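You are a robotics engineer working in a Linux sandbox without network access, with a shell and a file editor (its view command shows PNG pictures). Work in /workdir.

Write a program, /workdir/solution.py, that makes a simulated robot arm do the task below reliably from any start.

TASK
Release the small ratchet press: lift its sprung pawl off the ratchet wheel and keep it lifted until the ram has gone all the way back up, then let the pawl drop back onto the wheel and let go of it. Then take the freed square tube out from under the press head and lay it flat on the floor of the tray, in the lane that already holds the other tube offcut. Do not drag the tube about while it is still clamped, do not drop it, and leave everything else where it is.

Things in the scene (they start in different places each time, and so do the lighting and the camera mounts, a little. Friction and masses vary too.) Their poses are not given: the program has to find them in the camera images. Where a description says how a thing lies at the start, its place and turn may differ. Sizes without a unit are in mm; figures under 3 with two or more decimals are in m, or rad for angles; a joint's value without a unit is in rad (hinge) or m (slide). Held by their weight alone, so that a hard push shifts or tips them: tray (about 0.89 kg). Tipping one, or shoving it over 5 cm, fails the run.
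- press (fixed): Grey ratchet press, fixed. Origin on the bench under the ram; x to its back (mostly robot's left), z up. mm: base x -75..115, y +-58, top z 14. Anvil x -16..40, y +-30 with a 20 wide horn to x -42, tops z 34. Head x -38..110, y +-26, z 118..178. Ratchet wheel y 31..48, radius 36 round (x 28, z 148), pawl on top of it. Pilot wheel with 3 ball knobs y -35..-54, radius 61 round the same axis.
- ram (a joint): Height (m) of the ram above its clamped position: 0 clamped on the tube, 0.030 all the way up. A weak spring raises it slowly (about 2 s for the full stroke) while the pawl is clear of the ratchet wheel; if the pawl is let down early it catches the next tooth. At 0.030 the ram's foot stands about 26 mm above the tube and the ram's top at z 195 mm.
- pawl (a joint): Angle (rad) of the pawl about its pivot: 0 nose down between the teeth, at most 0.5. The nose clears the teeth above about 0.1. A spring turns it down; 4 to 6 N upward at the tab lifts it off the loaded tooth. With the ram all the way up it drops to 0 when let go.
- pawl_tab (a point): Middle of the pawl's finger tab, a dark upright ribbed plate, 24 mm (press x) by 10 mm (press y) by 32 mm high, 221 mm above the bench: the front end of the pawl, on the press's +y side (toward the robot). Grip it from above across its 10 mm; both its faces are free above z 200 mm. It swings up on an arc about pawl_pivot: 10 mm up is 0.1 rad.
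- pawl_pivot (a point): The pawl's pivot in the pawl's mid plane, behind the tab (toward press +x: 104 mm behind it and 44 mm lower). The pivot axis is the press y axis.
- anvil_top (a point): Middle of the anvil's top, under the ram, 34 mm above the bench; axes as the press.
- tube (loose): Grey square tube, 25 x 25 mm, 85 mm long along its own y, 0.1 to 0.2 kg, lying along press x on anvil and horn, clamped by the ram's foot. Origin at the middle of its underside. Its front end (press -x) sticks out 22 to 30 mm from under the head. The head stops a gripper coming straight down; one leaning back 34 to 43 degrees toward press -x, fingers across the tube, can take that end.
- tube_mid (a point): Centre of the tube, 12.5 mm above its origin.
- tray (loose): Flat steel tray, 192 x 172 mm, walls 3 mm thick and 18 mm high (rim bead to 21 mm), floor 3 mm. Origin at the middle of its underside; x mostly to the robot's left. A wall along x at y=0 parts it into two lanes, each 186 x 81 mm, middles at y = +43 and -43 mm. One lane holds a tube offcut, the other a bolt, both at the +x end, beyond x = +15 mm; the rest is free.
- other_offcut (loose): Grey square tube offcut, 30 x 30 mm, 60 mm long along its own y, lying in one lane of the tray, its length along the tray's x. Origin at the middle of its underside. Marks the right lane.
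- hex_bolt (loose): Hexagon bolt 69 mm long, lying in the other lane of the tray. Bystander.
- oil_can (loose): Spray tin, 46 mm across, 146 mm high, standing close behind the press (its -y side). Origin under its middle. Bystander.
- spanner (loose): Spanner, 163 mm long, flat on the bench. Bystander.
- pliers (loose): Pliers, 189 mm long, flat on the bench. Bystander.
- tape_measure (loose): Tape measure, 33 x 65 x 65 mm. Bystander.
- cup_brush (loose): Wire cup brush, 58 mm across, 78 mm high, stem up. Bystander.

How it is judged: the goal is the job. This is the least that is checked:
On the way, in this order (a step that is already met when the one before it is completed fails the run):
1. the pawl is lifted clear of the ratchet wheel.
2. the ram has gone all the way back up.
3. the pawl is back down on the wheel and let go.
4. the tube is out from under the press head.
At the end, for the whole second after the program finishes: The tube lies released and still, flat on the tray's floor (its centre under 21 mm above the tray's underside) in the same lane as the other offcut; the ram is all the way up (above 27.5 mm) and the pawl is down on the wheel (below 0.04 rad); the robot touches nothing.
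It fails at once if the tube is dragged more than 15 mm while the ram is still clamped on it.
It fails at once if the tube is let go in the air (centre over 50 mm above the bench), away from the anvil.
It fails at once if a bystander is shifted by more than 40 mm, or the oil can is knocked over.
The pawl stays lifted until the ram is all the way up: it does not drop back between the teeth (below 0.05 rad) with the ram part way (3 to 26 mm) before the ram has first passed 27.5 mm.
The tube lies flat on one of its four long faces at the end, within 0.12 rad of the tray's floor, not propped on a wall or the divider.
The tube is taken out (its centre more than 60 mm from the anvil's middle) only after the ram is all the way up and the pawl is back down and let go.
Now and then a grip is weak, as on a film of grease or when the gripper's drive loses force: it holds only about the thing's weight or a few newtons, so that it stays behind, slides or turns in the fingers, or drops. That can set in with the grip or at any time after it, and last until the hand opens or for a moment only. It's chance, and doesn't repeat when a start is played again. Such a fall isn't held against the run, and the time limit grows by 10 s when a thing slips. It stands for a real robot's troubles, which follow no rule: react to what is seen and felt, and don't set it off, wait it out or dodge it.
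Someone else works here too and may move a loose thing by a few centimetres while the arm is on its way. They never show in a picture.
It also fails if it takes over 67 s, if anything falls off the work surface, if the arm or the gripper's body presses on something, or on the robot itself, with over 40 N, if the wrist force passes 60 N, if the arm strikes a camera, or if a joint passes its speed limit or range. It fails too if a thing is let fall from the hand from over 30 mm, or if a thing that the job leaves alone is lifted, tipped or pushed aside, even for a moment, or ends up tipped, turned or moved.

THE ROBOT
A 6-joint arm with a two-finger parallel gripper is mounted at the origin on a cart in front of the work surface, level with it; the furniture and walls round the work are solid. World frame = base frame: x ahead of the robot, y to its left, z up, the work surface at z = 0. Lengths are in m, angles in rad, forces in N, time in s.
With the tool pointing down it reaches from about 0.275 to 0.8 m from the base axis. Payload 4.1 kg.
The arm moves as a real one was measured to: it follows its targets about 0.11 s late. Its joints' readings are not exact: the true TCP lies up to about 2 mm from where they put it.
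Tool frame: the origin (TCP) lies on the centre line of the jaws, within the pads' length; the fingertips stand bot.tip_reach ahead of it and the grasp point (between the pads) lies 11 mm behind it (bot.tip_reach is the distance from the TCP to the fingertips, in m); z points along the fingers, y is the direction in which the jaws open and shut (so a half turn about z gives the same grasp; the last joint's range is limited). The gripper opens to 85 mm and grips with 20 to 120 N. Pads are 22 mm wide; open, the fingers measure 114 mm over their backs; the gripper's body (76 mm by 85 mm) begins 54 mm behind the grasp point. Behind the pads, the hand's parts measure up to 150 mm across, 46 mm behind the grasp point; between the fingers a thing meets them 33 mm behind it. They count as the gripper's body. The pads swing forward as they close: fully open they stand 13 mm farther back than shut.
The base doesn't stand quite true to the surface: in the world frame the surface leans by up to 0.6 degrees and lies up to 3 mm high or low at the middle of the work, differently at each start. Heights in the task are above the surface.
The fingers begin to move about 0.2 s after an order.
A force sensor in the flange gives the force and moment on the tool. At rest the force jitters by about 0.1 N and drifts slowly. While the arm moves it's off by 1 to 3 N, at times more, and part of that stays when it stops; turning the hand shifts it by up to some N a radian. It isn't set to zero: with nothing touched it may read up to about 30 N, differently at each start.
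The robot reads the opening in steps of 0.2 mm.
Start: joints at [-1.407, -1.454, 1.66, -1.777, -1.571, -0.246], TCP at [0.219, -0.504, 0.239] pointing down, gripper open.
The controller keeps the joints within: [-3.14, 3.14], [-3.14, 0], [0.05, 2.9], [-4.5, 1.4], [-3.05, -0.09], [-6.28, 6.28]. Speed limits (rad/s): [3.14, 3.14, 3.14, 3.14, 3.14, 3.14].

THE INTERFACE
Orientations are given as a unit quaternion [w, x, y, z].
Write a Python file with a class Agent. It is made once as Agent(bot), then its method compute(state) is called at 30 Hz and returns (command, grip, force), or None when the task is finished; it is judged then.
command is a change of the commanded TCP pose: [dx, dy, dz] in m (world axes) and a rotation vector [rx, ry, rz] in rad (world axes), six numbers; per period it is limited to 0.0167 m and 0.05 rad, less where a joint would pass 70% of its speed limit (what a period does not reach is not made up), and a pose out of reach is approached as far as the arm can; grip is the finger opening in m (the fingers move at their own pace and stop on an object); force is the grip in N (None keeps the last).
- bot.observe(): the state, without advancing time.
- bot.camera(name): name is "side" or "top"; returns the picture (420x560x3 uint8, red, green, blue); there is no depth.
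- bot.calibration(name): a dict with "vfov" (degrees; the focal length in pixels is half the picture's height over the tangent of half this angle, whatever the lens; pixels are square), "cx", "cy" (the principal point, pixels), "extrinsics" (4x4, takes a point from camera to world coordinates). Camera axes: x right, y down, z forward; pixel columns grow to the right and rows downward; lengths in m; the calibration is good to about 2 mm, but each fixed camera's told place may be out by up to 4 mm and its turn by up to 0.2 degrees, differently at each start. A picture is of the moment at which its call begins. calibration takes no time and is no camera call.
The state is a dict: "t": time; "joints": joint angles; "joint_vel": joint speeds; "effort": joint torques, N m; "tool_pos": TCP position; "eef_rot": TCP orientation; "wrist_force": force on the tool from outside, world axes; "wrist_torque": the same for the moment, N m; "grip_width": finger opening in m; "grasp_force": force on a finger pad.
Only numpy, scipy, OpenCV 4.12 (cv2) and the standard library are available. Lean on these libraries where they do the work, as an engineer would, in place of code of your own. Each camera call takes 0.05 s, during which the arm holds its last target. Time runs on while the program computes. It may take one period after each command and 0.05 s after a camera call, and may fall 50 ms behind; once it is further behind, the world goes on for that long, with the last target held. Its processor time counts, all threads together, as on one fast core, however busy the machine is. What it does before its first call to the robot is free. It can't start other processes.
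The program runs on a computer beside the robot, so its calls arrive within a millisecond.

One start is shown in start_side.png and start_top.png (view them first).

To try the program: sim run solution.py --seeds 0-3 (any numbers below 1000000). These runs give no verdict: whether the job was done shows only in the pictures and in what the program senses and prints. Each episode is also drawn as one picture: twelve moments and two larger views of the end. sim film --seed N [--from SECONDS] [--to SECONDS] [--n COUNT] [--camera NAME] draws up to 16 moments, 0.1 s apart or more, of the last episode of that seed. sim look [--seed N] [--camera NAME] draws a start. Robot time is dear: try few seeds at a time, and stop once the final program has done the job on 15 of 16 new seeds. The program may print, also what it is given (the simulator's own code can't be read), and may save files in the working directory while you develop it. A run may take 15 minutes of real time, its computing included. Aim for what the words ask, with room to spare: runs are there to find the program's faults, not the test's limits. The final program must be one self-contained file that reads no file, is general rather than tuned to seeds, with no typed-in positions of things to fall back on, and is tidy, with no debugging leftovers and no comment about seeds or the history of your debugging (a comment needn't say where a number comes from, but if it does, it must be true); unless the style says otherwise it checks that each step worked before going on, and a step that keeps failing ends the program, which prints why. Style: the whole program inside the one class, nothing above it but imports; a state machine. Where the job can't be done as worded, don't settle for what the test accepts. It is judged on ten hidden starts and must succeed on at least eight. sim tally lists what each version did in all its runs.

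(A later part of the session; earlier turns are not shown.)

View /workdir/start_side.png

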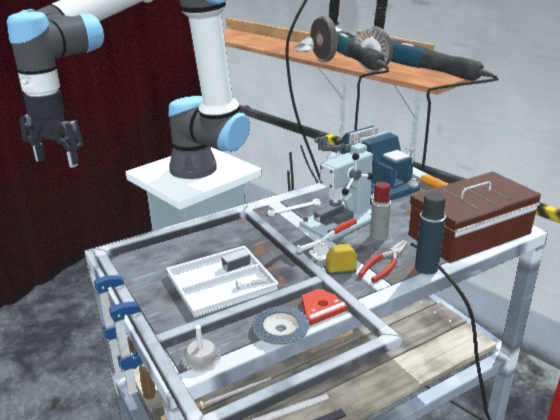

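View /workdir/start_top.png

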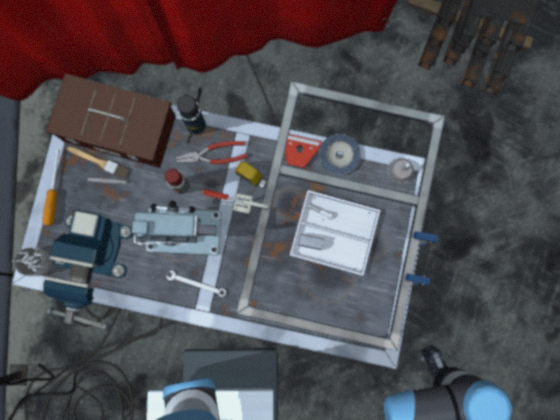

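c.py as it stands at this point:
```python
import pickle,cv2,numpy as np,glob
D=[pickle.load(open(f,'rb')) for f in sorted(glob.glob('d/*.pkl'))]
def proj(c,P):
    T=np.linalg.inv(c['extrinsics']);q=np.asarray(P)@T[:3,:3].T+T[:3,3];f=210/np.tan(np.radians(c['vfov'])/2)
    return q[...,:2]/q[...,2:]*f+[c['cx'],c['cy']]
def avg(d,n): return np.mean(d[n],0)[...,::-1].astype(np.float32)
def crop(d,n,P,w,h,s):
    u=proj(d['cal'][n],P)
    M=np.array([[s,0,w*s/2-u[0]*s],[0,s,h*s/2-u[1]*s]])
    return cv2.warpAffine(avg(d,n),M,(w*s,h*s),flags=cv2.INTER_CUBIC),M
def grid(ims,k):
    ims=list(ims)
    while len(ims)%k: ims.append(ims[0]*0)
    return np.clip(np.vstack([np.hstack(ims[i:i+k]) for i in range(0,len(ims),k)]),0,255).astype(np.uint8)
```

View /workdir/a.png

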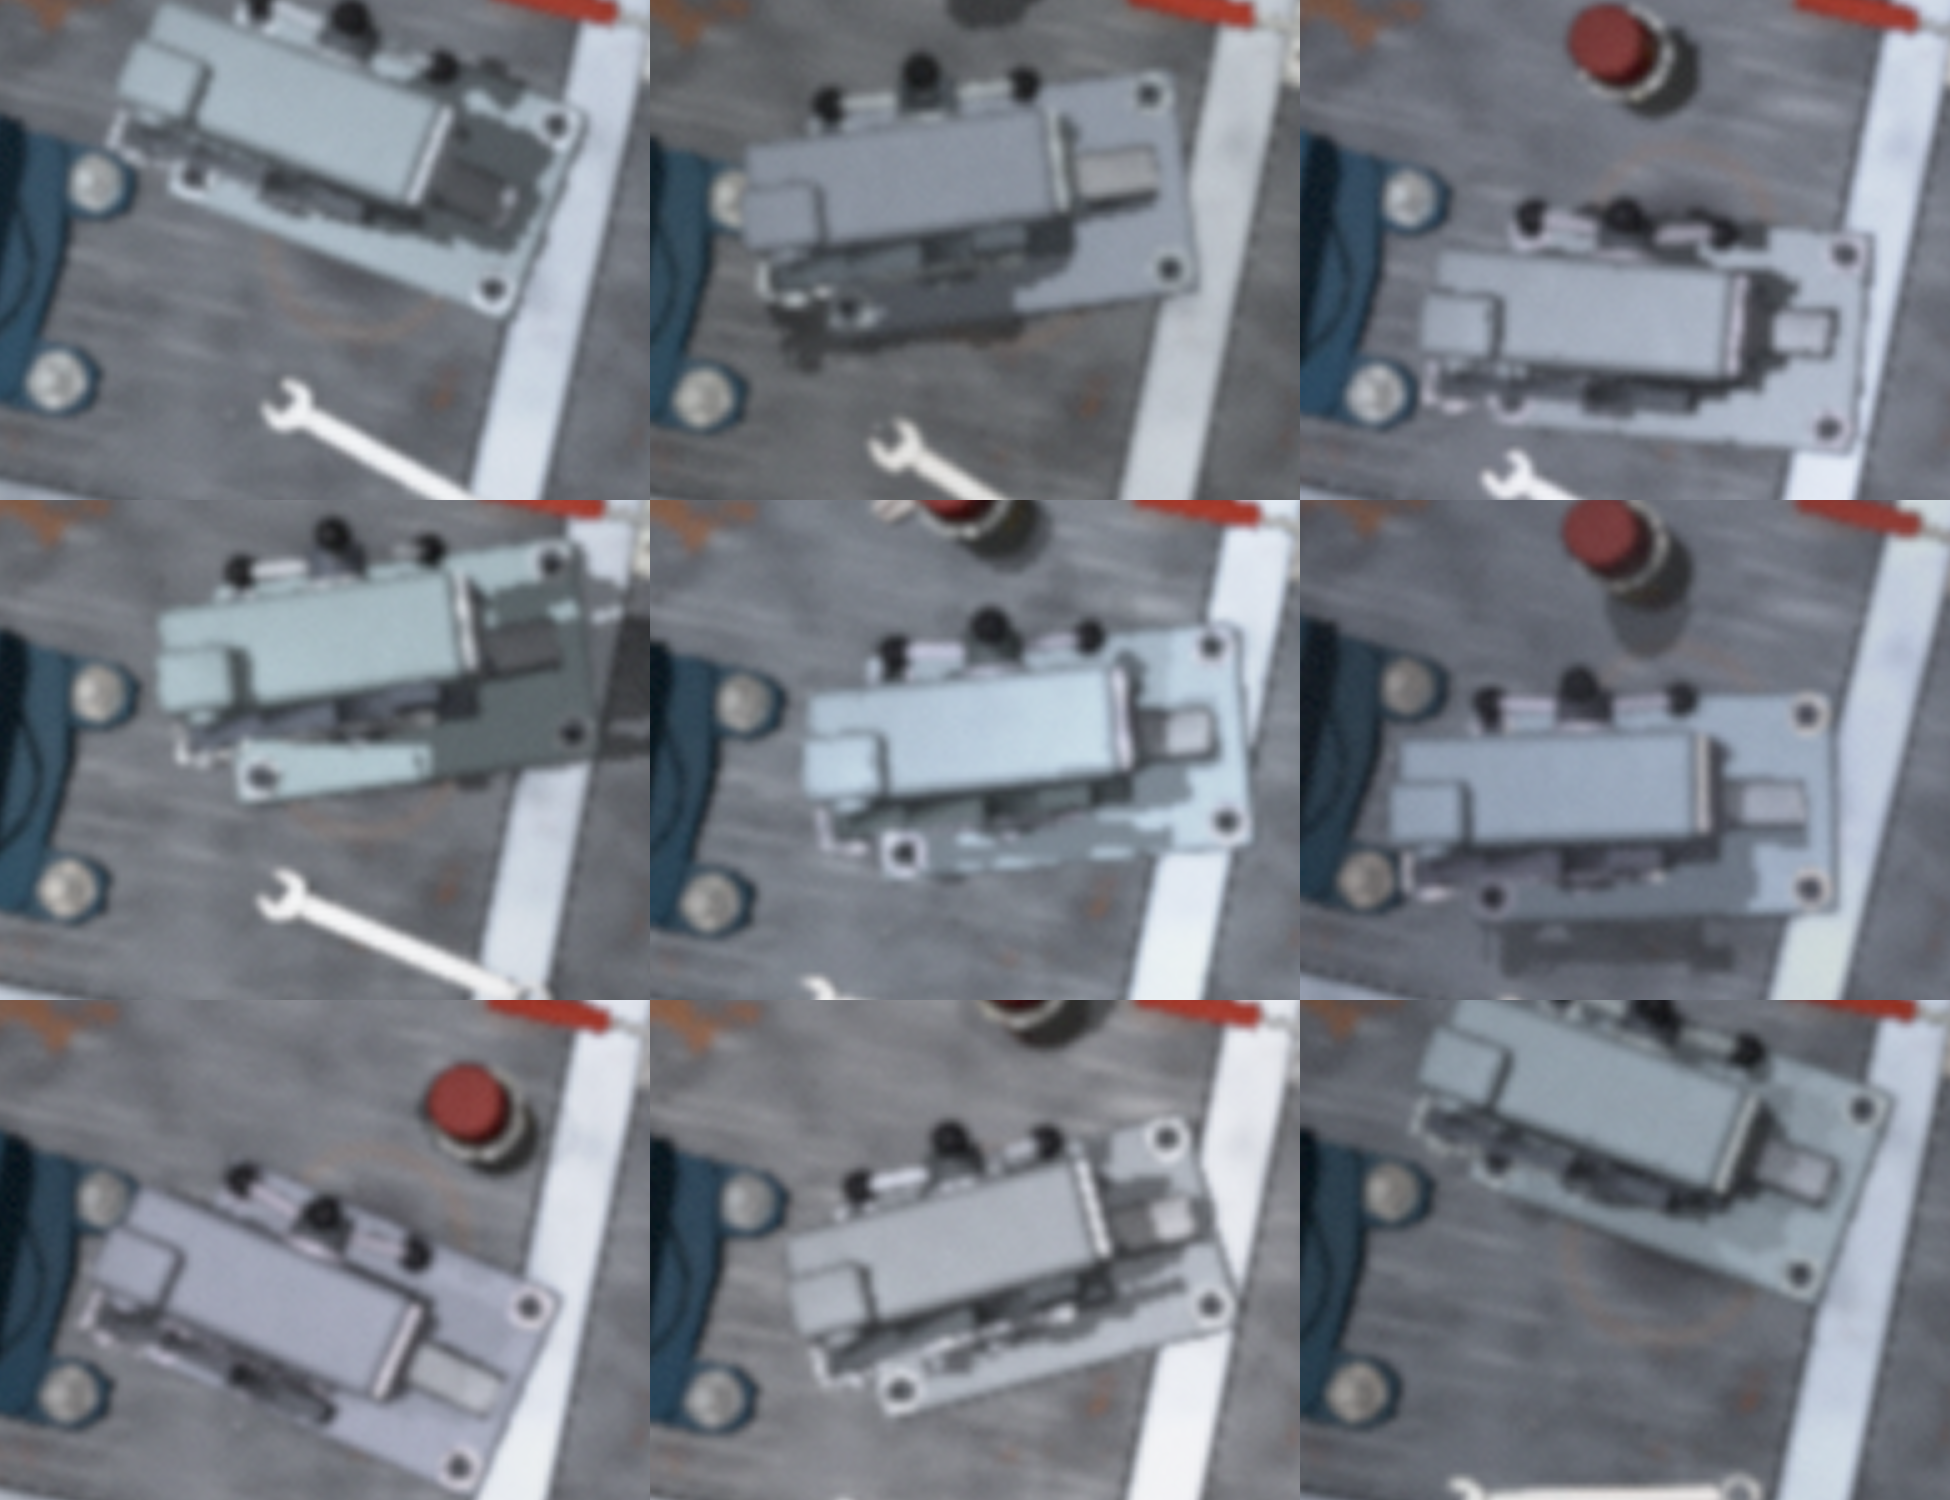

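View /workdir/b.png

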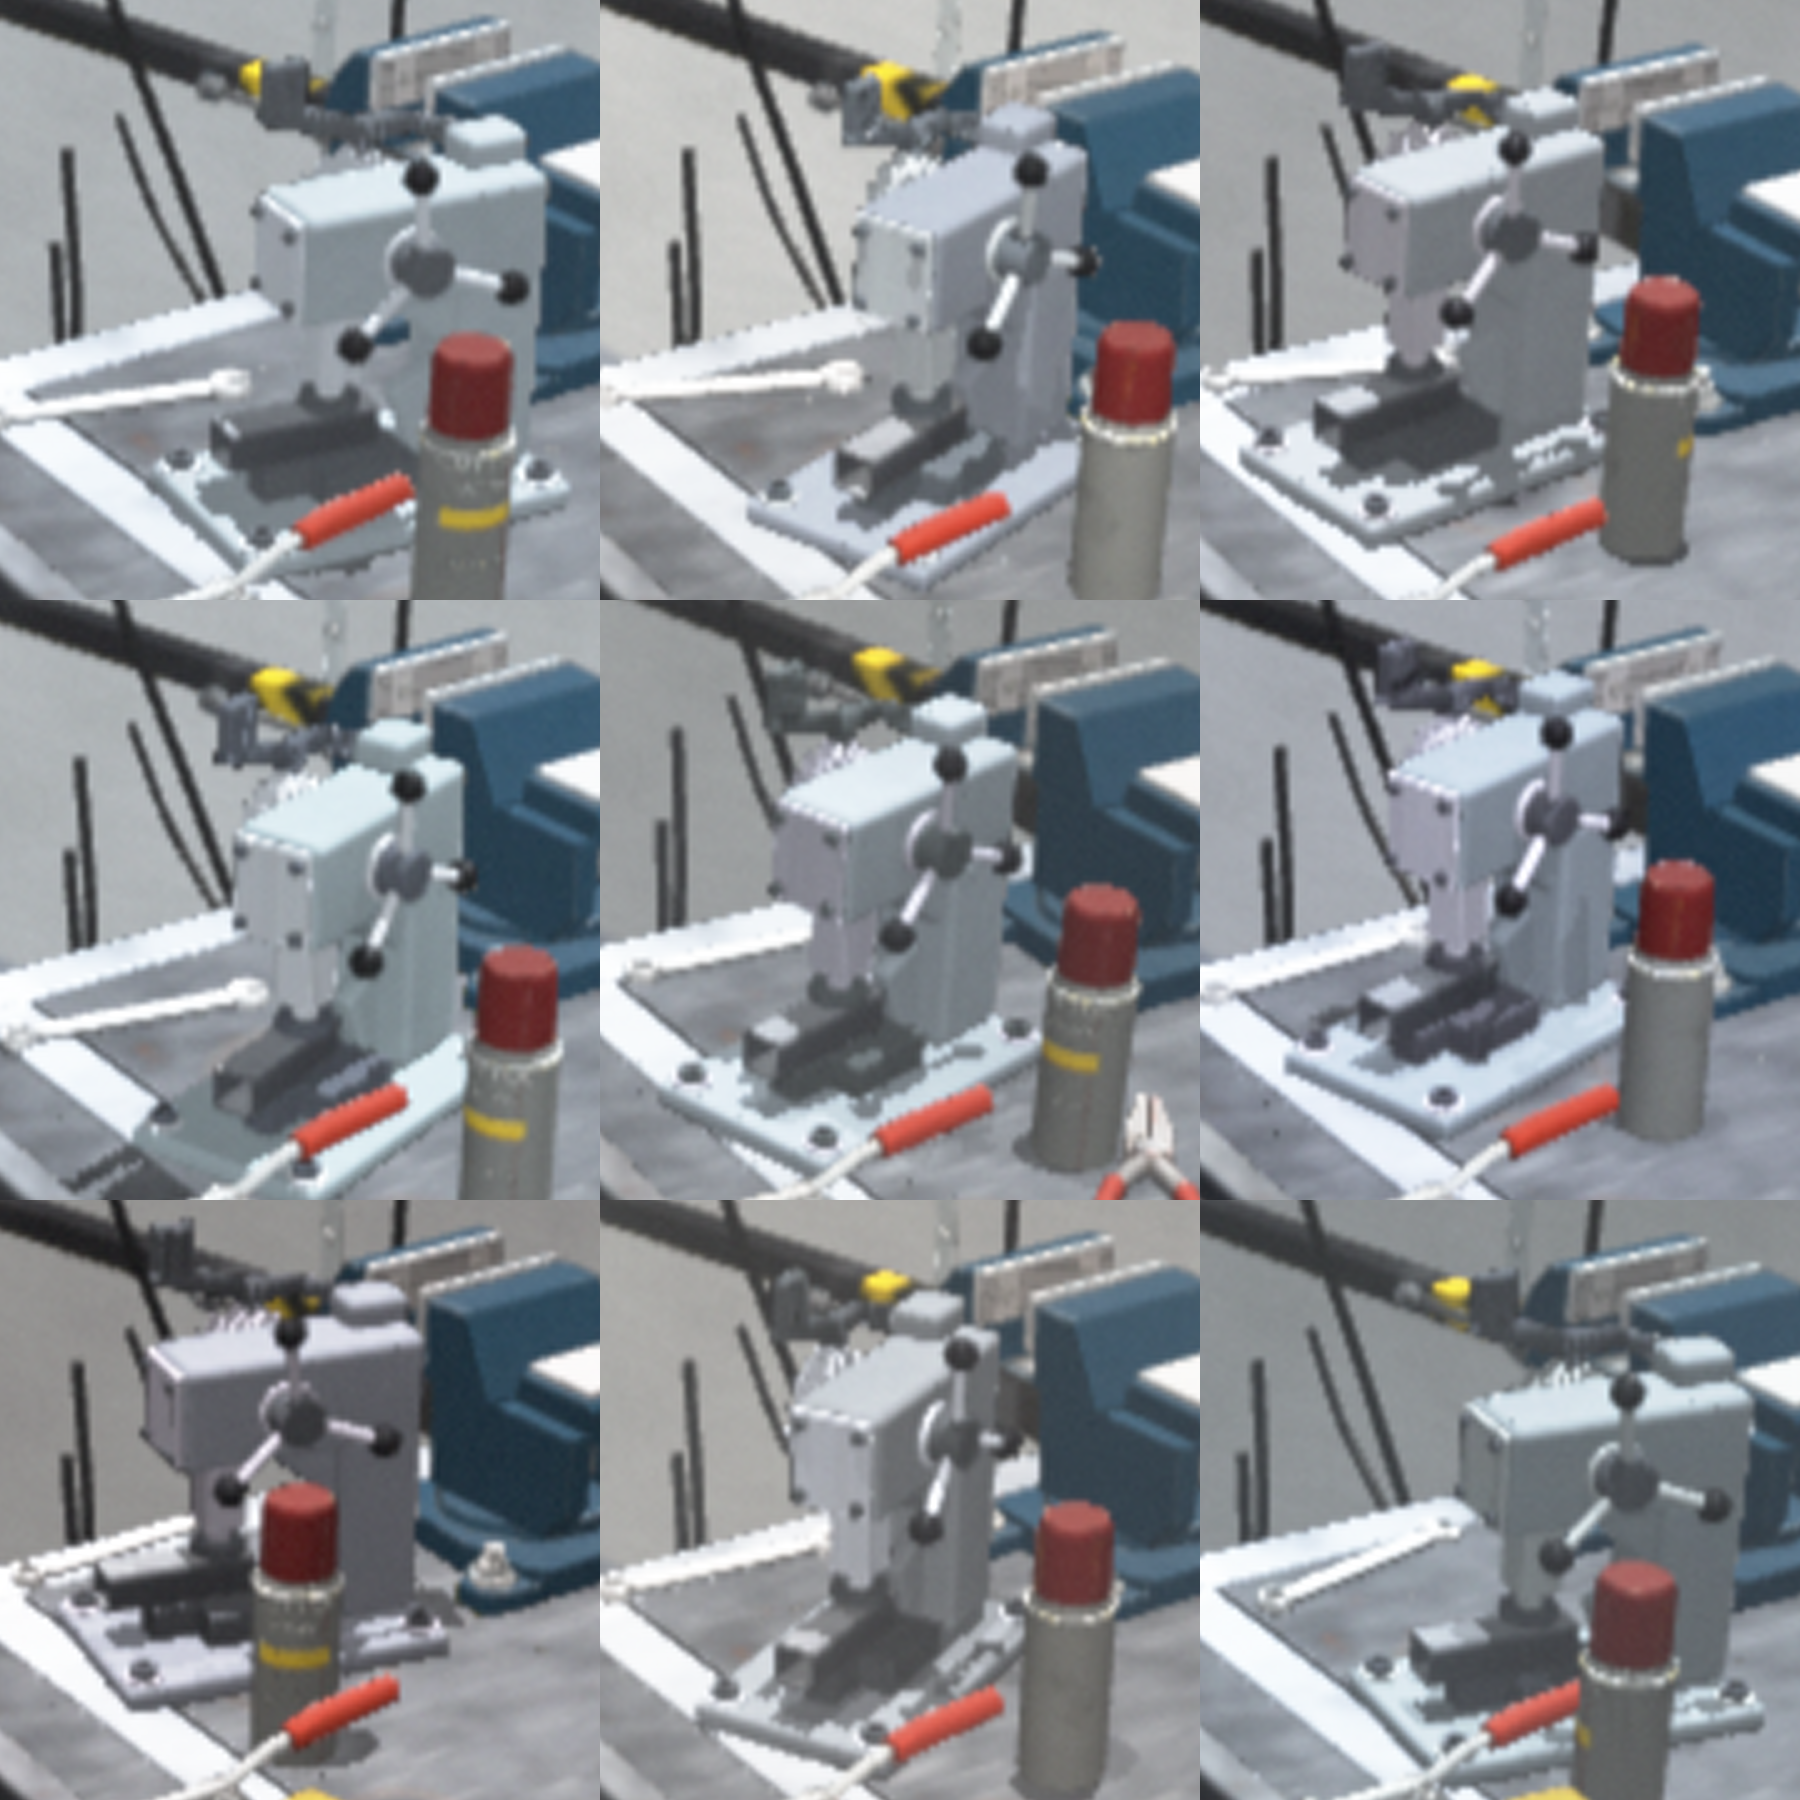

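```bash
cd /workdir; cat > p1.py <<'E'
from c import *
from scipy.ndimage import map_coordinates
from scipy.optimize import least_squares
def blob(im,s):
    g=np.log(im.max(2)+12)
    return cv2.GaussianBlur(g,(0,0),s*2)-cv2.GaussianBlur(g,(0,0),s)
def W(p,P):
    c,s=np.cos(p[2]),np.sin(p[2]);P=np.asarray(P,float)
    return P@np.array([[c,s,0],[-s,c,0],[0,0,1]])+[p[0],p[1],p[3] if len(p)>3 else 0]
def samp(m,u): return cv2.remap(m,u[...,0].astype(np.float32),u[...,1].astype(np.float32),cv2.INTER_LINEAR)
kn=[[.028+.053*np.cos(a),-.046,.148+.053*np.sin(a)] for a in np.radians([95,215,335])]
bo=[[-.062,.045,.02],[-.062,-.045,.02],[.102,.045,.02],[.102,-.045,.02]]
F={'top':kn+bo[:3],'side':kn+[bo[0],bo[1],bo[3]]}
if __name__=='__main__':
  out=[];ims=[];ims2=[]
  for d in D:
    B={n:blob(avg(d,n),1.8) for n in F}
    X,Y=np.meshgrid(np.arange(.4,.65,.003),np.arange(-.05,.2,.003));G=np.stack([X,Y,0*X],-1)
    best=(-9,)
    for a in np.radians(np.arange(55,125,2)):
        S=0
        for n in F:
            for P in W([0,0,a],F[n]): S=S+np.clip(samp(B[n],proj(d['cal'][n],G+P)),-.1,.3)
        i=S.argmax()
        if S.flat[i]>best[0]: best=(S.flat[i],X.flat[i],Y.flat[i],a)
    print(np.round(best,3));out.append(best[1:])
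    for n,L in(('top',ims),('side',ims2)):
        im,M=crop(d,n,W(best[1:],[.02,0,.1]),120,120,4)
        for u in proj(d['cal'][n],W(best[1:],F[n])): cv2.circle(im,tuple(int(v) for v in M@[*u,1]),3,(0,255,0),-1)
        L.append(im)
  np.save('p0.npy',out)
  cv2.imwrite('a.png',grid(ims[:6]+ims2[:6],4))
E
python3 p1.py
```

View /workdir/a.png

```text
[1.728 0.565 0.061 1.239]
[1.693 0.553 0.07  1.658]
[1.659 0.487 0.058 1.449]
[2.475 0.568 0.043 1.658]
[2.43  0.523 0.043 1.623]
[2.079 0.499 0.073 1.623]
[2.236 0.478 0.073 1.134]
[1.842 0.523 0.055 1.798]
[1.855 0.571 0.058 1.204]
[1.729 0.583 0.043 1.239]
[2.094 0.577 0.043 1.588]
[2.046 0.526 0.07  1.274]
[1.993 0.559 0.052 1.518]
[1.519 0.571 0.046 1.623]
[1.681 0.58  0.064 1.204]
[2.25  0.55  0.04  2.042]
[2.009 0.496 0.076 1.379]
[1.859 0.505 0.055 1.623]
[2.107 0.55  0.028 1.693]
[1.612 0.514 0.034 1.763]
[1.99  0.514 0.055 1.484]
[1.736 0.535 0.058 1.484]
[1.973 0.562 0.061 1.518]
[1.792 0.484 0.046 1.379]
```

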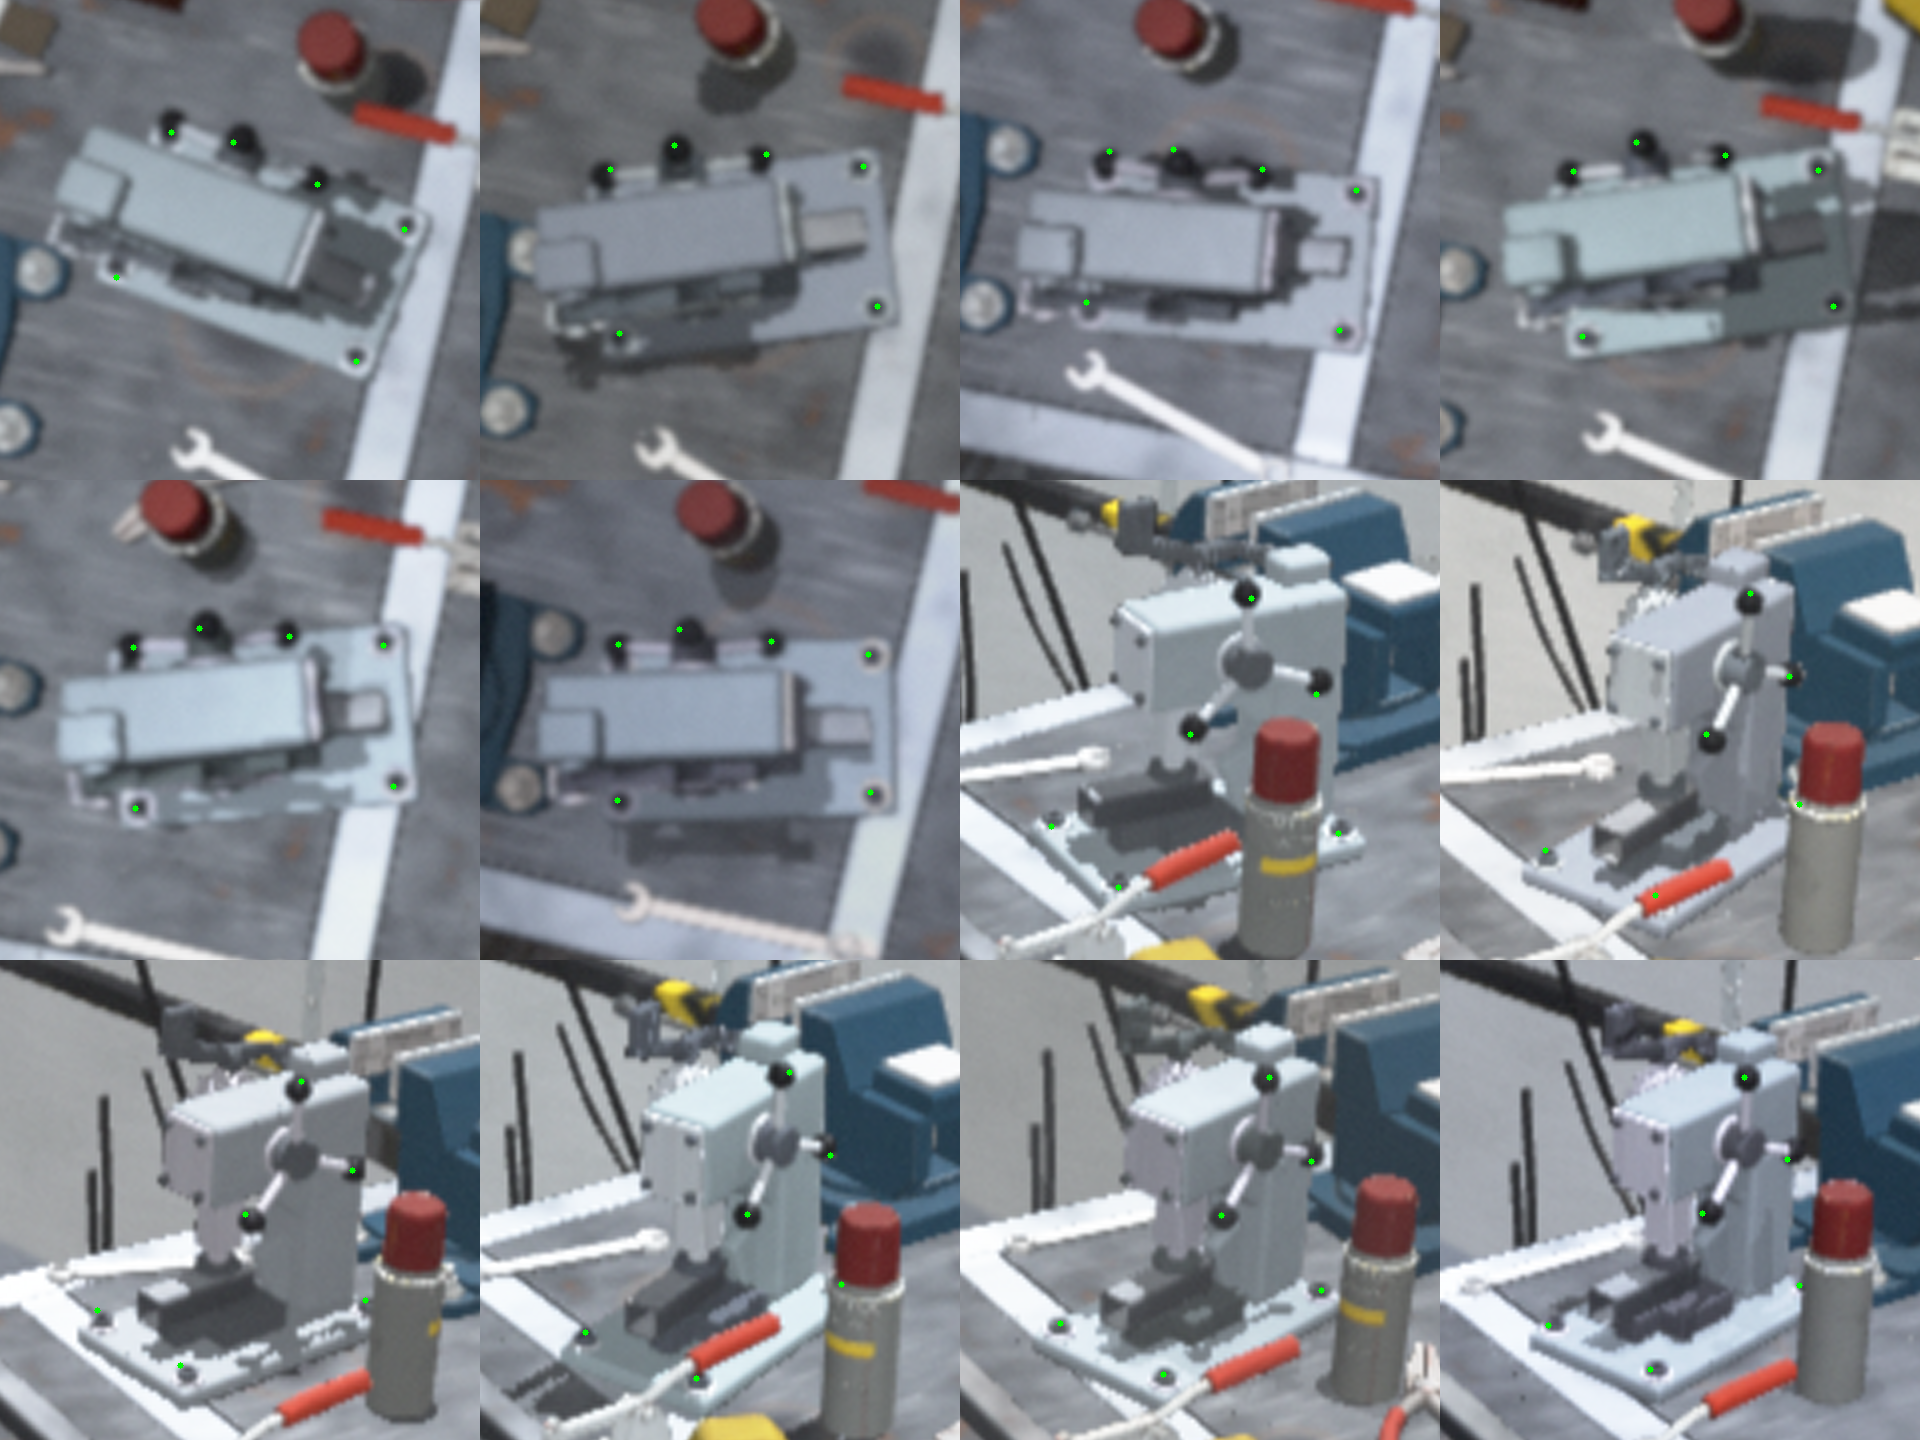

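```bash
cd /workdir; cat > p2.py <<'E'
from p1 import *
p0=np.load('p0.npy')
def peak(m,u,r=3):
    x,y=np.round(u).astype(int);w=m[y-r:y+r+1,x-r:x+r+1];j,i=np.unravel_index(w.argmax(),w.shape)
    if min(i,j)==0 or max(i,j)==2*r or w.max()<.05: return None
    x+=i-r;y+=j-r
    f=lambda a,b,c:.5*(a-c)/(a-2*b+c)
    return np.array([x+f(*m[y,x-1:x+2]),y+f(*m[y-1:y+2,x])])
def model(g):
    kn=[[.028+g[0]*np.cos(a),g[1],.148+g[0]*np.sin(a)] for a in g[2]+np.radians([0,120,240])]
    return np.array(kn+[[g[3],g[5],g[6]],[g[3],-g[5],g[6]],[g[4],g[5],g[6]],[g[4],-g[5],g[6]]])
g=np.array([.053,-.046,1.65,-.062,.102,.045,.02]);idx={'top':[0,1,2,3,4,5],'side':[0,1,2,3,4,6]}
N=len(D);Q=np.zeros((N,8));Q[:,:3]=p0
B=[{n:blob(avg(d,n),1.6) for n in idx} for d in D]
def pr(k,n,g,q): return proj(D[k]['cal'][n],W(q[:4],model(g)[idx[n]]))+(q[4:6] if n=='top' else q[6:8])
for it in range(3):
    O=[{n:np.array([(lambda p:[np.nan]*2 if p is None else p)(peak(B[k][n],u)) for u in pr(k,n,g,Q[k])]) for n in idx} for k in range(N)]
    def res(v):
        g=v[:7];Q=v[7:].reshape(N,8);r=[]
        for k in range(N):
            for n in idx: r+=list(np.nan_to_num(pr(k,n,g,Q[k])-O[k][n]).ravel()/.3)
            r+=[Q[k,3]/.0025*.7,*(Q[k,4:]/1.3*.7)]
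        return np.array(r)
    s=least_squares(res,np.r_[g,Q.ravel()],loss='soft_l1',x_scale='jac',max_nfev=25);g=s.x[:7];Q=s.x[7:].reshape(N,8)
print(g,np.degrees(g[2]));np.set_printoptions(suppress=True,precision=3,linewidth=150);print(Q);print(Q.mean(0),Q.std(0))
for n in idx:
    R=np.array([pr(k,n,g,Q[k])-O[k][n] for k in range(N)]);print(n,np.nanmedian(R,0).T,np.nanmedian(abs(R),0).T,np.isnan(R[:,:,0]).sum(0),sep='\n')
np.save('Q.npy',Q)
def rect(n,axis,val,r1,r2,s=.00025):
    a,b=np.meshgrid(np.arange(*r1,s),np.arange(*r2,s)[::-1])
    P=np.stack([a,b,a*0+val] if axis=='z' else [a,a*0+val,b],-1)
    A=0
    for k in range(N):
        im=avg(D[k],n);u=proj(D[k]['cal'][n],W(Q[k,:4],P))+(Q[k,4:6] if n=='top' else Q[k,6:8])
        A=A+cv2.remap(im,u[...,0].astype('f'),u[...,1].astype('f'),cv2.INTER_CUBIC)/N
    A=np.clip(A*1.2,0,255).astype(np.uint8)
    for x in np.arange(np.ceil(r1[0]*50)/50,r1[1],.02):
        for y in np.arange(np.ceil(r2[0]*50)/50,r2[1],.02):
            cv2.circle(A,(int((x-r1[0])/s),int((r2[1]-y)/s)),2,(0,0,255) if abs(x)<1e-6 or abs(y)<1e-6 else (0,255,0),-1)
    return A
cv2.imwrite('a.png',grid([rect('top','z',z,(-.09,.14),(-.08,.08)) for z in(.014,.059,.178,.237)],2))
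cv2.imwrite('b.png',grid([rect('side','y',y,(-.09,.14),(0,.26)) for y in(.0345,-.0125)],2))
E
python3 p2.py
```

View /workdir/a.png

View /workdir/b.png

```text
[ 0.05317008 -0.0441617   1.73079752 -0.06225318  0.10140388  0.04487175
  0.02174809] 99.16739312583556
[[ 0.567  0.06   1.211  0.001 -0.248 -1.052  0.206 -1.681]
 [ 0.553  0.074  1.667 -0.002  0.401  0.475  0.168  1.58 ]
 [ 0.483  0.054  1.466 -0.004 -1.161 -0.366  3.252  1.136]
 [ 0.568  0.041  1.671 -0.    -0.62  -0.152  0.524  0.028]
 [ 0.53   0.039  1.642  0.001 -1.341  1.94  -0.825 -0.514]
 [ 0.502  0.071  1.617  0.002 -0.283  1.705  1.7   -0.251]
 [ 0.478  0.073  1.145 -0.002 -0.133 -0.961 -0.17  -0.763]
 [ 0.525  0.052  1.804 -0.001 -1.074  0.573  0.734  0.685]
 [ 0.569  0.055  1.2   -0.001 -1.134 -2.932  1.516 -0.459]
 [ 0.584  0.042  1.241  0.001  0.017  0.028 -0.028 -1.307]
 [ 0.58   0.044  1.6    0.001 -0.269 -0.68  -1.991  0.228]
 [ 0.523  0.073  1.251 -0.002 -0.004 -2.435 -0.313  0.726]
 [ 0.561  0.054  1.533 -0.003  0.504  0.929  0.55   0.224]
 [ 0.572  0.044  1.664 -0.002 -2.479  0.599 -0.653  1.273]
 [ 0.583  0.065  1.184 -0.     0.74  -0.889 -0.903 -1.388]
 [ 0.548  0.042  2.044 -0.002  0.542  0.098  0.125  0.627]
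 [ 0.494  0.076  1.363 -0.002  0.028 -0.874  0.752  1.032]
 [ 0.506  0.053  1.611  0.001 -0.884 -1.688  0.461 -0.865]
 [ 0.553  0.021  1.711 -0.001 -3.019  0.535  0.655  0.265]
 [ 0.514  0.031  1.777 -0.003 -2.374 -0.907  0.003  0.422]
 [ 0.513  0.058  1.511 -0.002  0.794  0.486  0.118  1.836]
 [ 0.537  0.062  1.477 -0.     0.316 -0.774 -2.419  0.913]
 [ 0.565  0.058  1.521  0.001 -0.13   0.562 -0.026  0.032]
 [ 0.485  0.043  1.378  0.001 -0.845 -0.924 -0.112 -0.929]]
[ 0.537  0.053  1.512 -0.001 -0.527 -0.279  0.139  0.119] [0.034 0.014 0.225 0.002 0.998 1.142 1.111 0.941]
top
[[-0.113 -0.155  0.31   0.1    0.063 -0.114]
 [-0.237  0.284 -0.059  0.049 -0.035  0.038]]
[[0.174 0.215 0.31  0.207 0.09  0.174]
 [0.311 0.313 0.191 0.073 0.091 0.161]]
[0 0 0 0 0 0]
side
[[ 0.016 -0.032 -0.162  0.299  0.058 -0.339]
 [-0.147  0.405 -0.197  0.112 -0.245  0.203]]
[[0.1   0.11  0.216 0.299 0.188 0.456]
 [0.166 0.405 0.225 0.228 0.265 0.314]]
[0 0 1 1 3 8]
```

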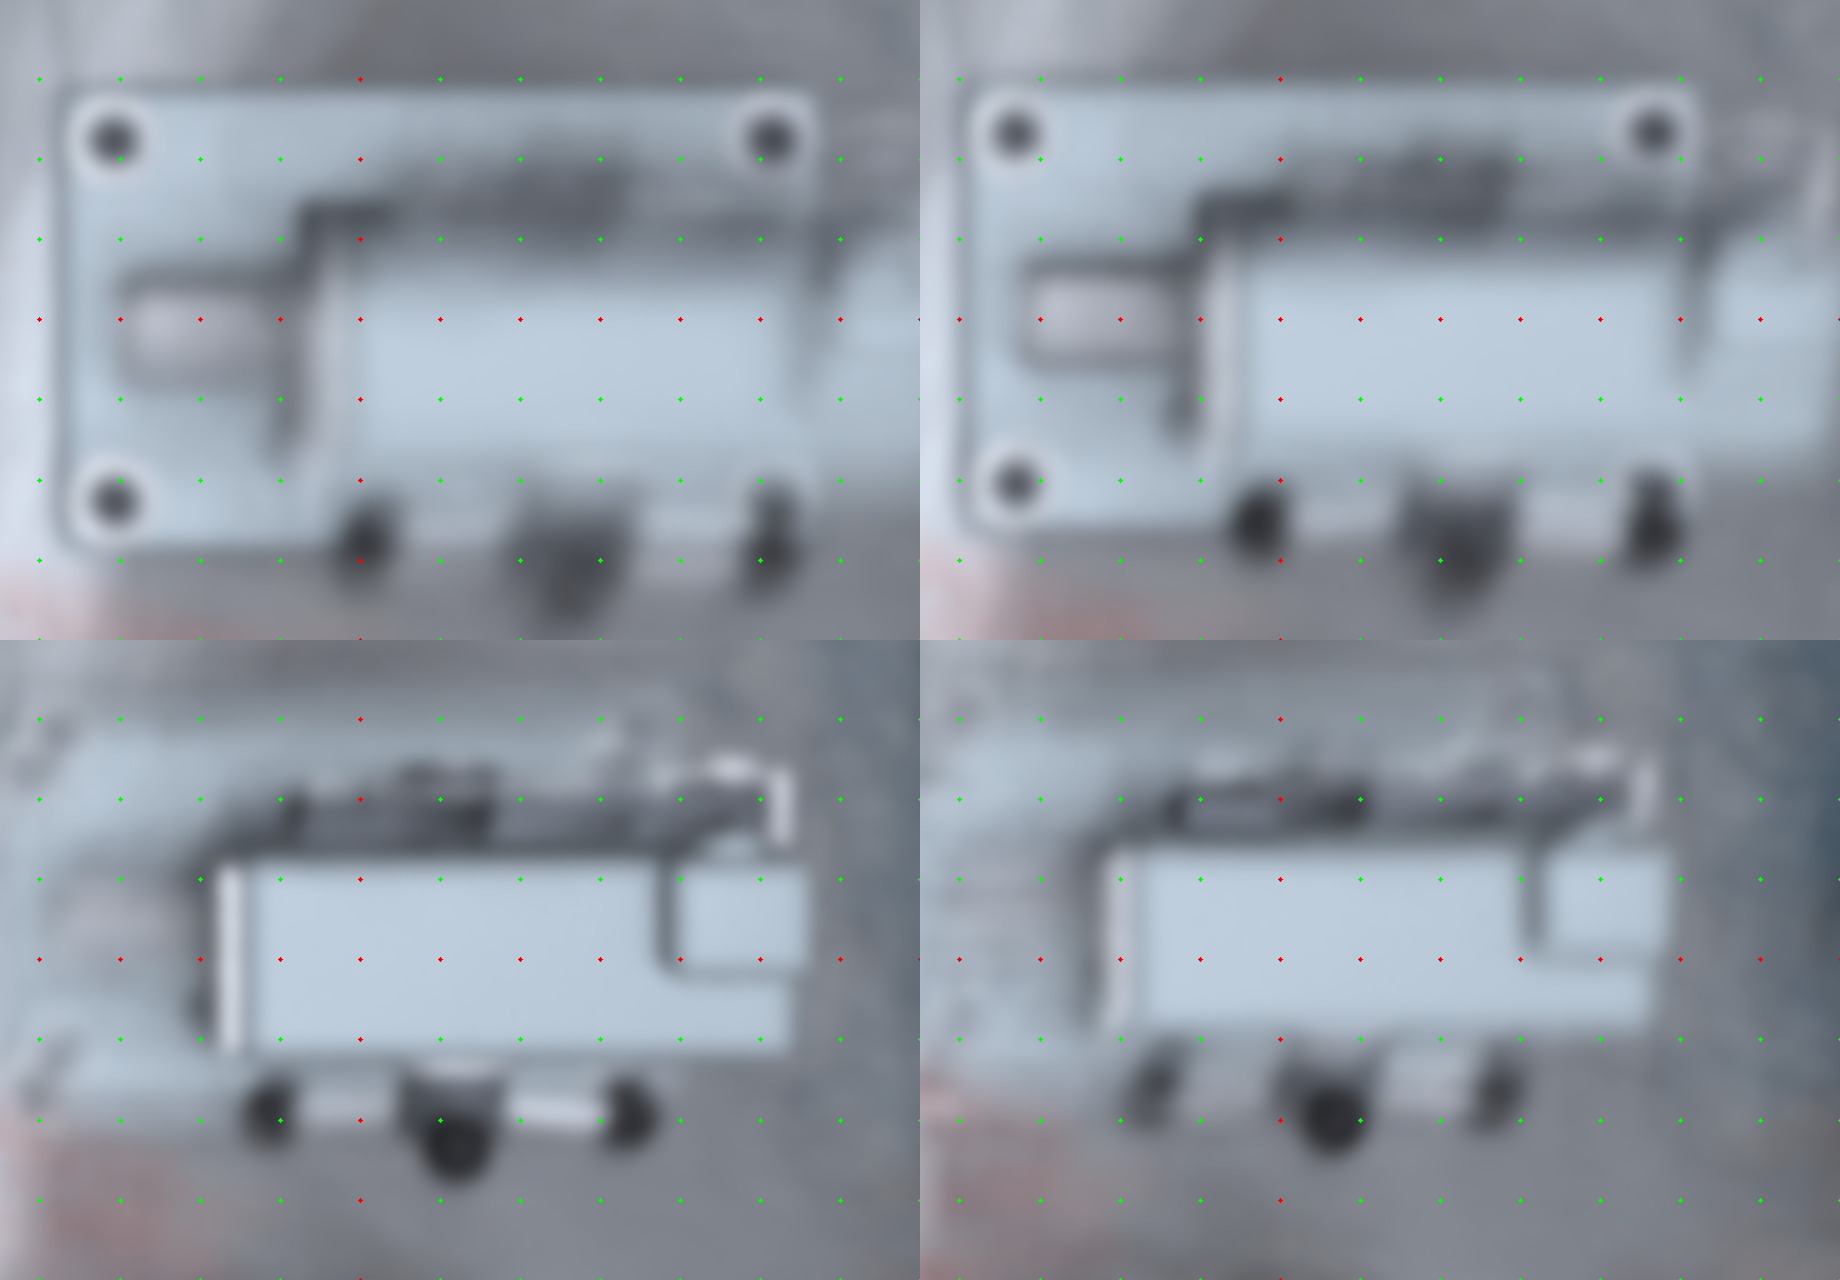

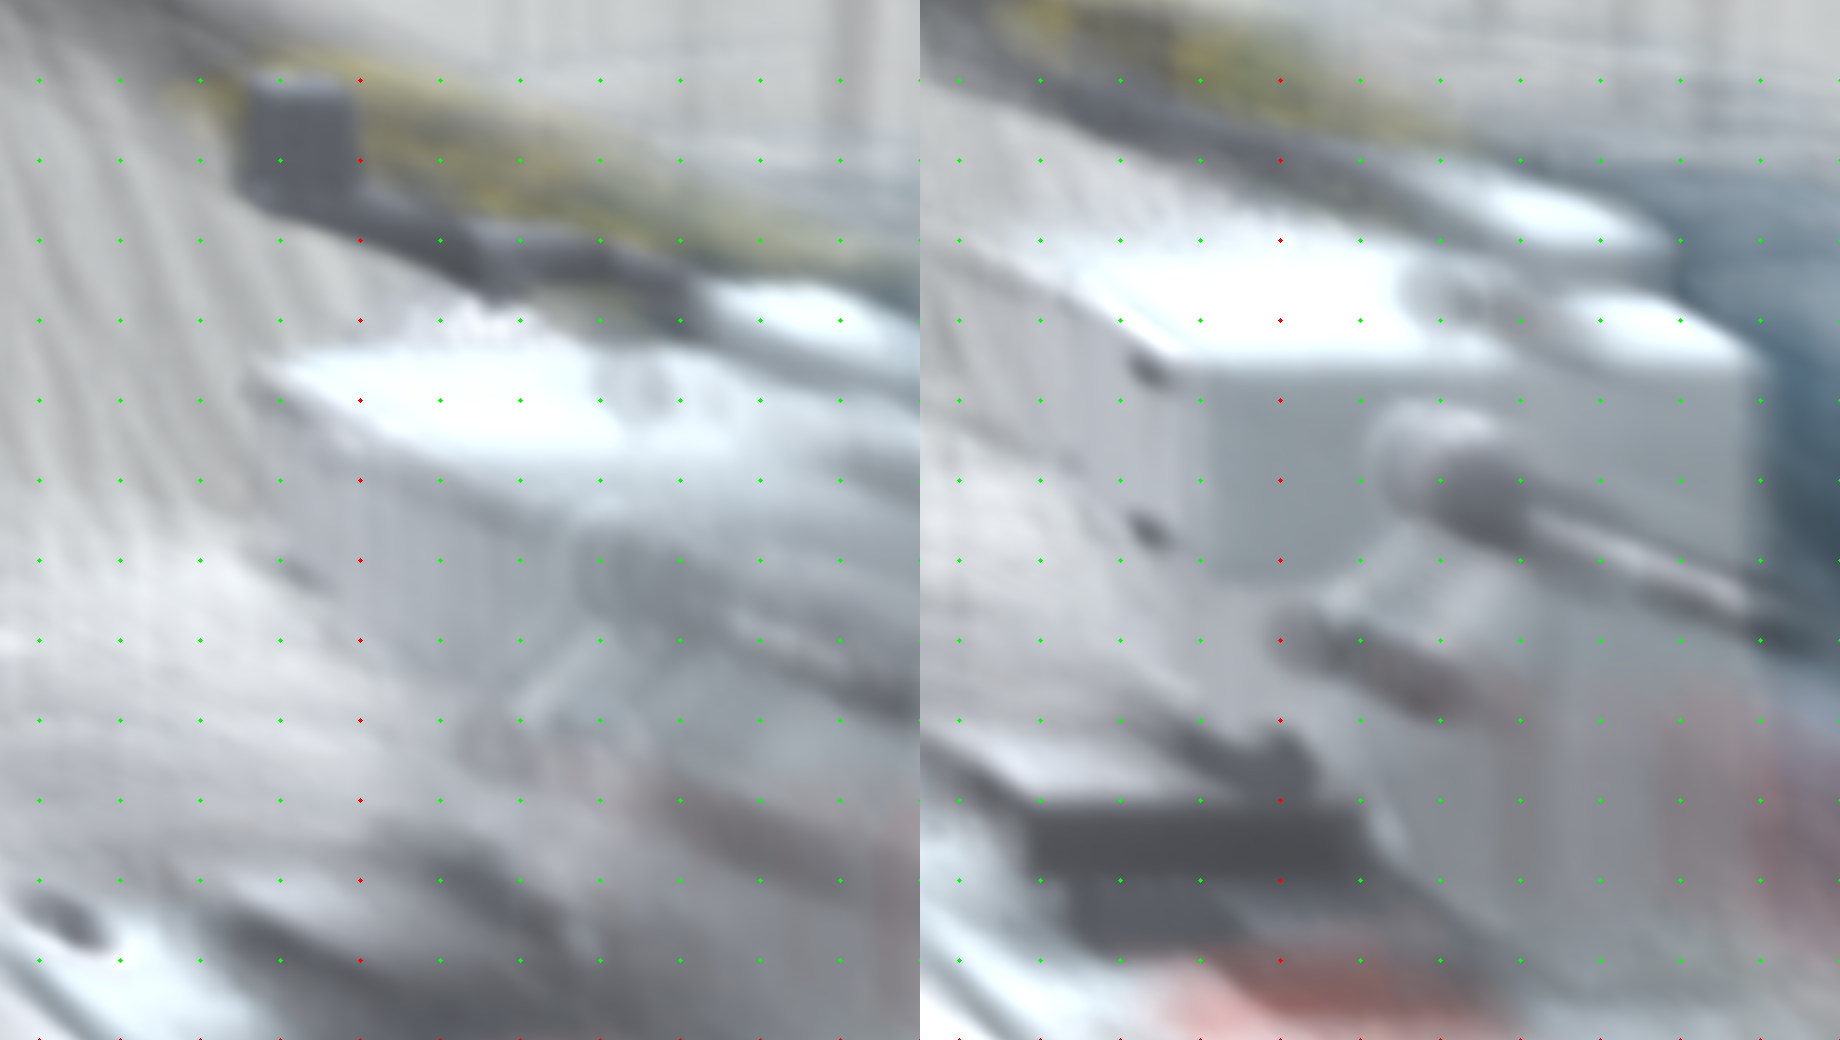

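```bash
cd /workdir; python3 -c "
from c import *
cv2.imwrite('a.png',grid([crop(d,n,[.46,-.3,.0],150,130,3)[0] for n in ('top','side') for d in D[12:20]],4))
"
```

View /workdir/a.png

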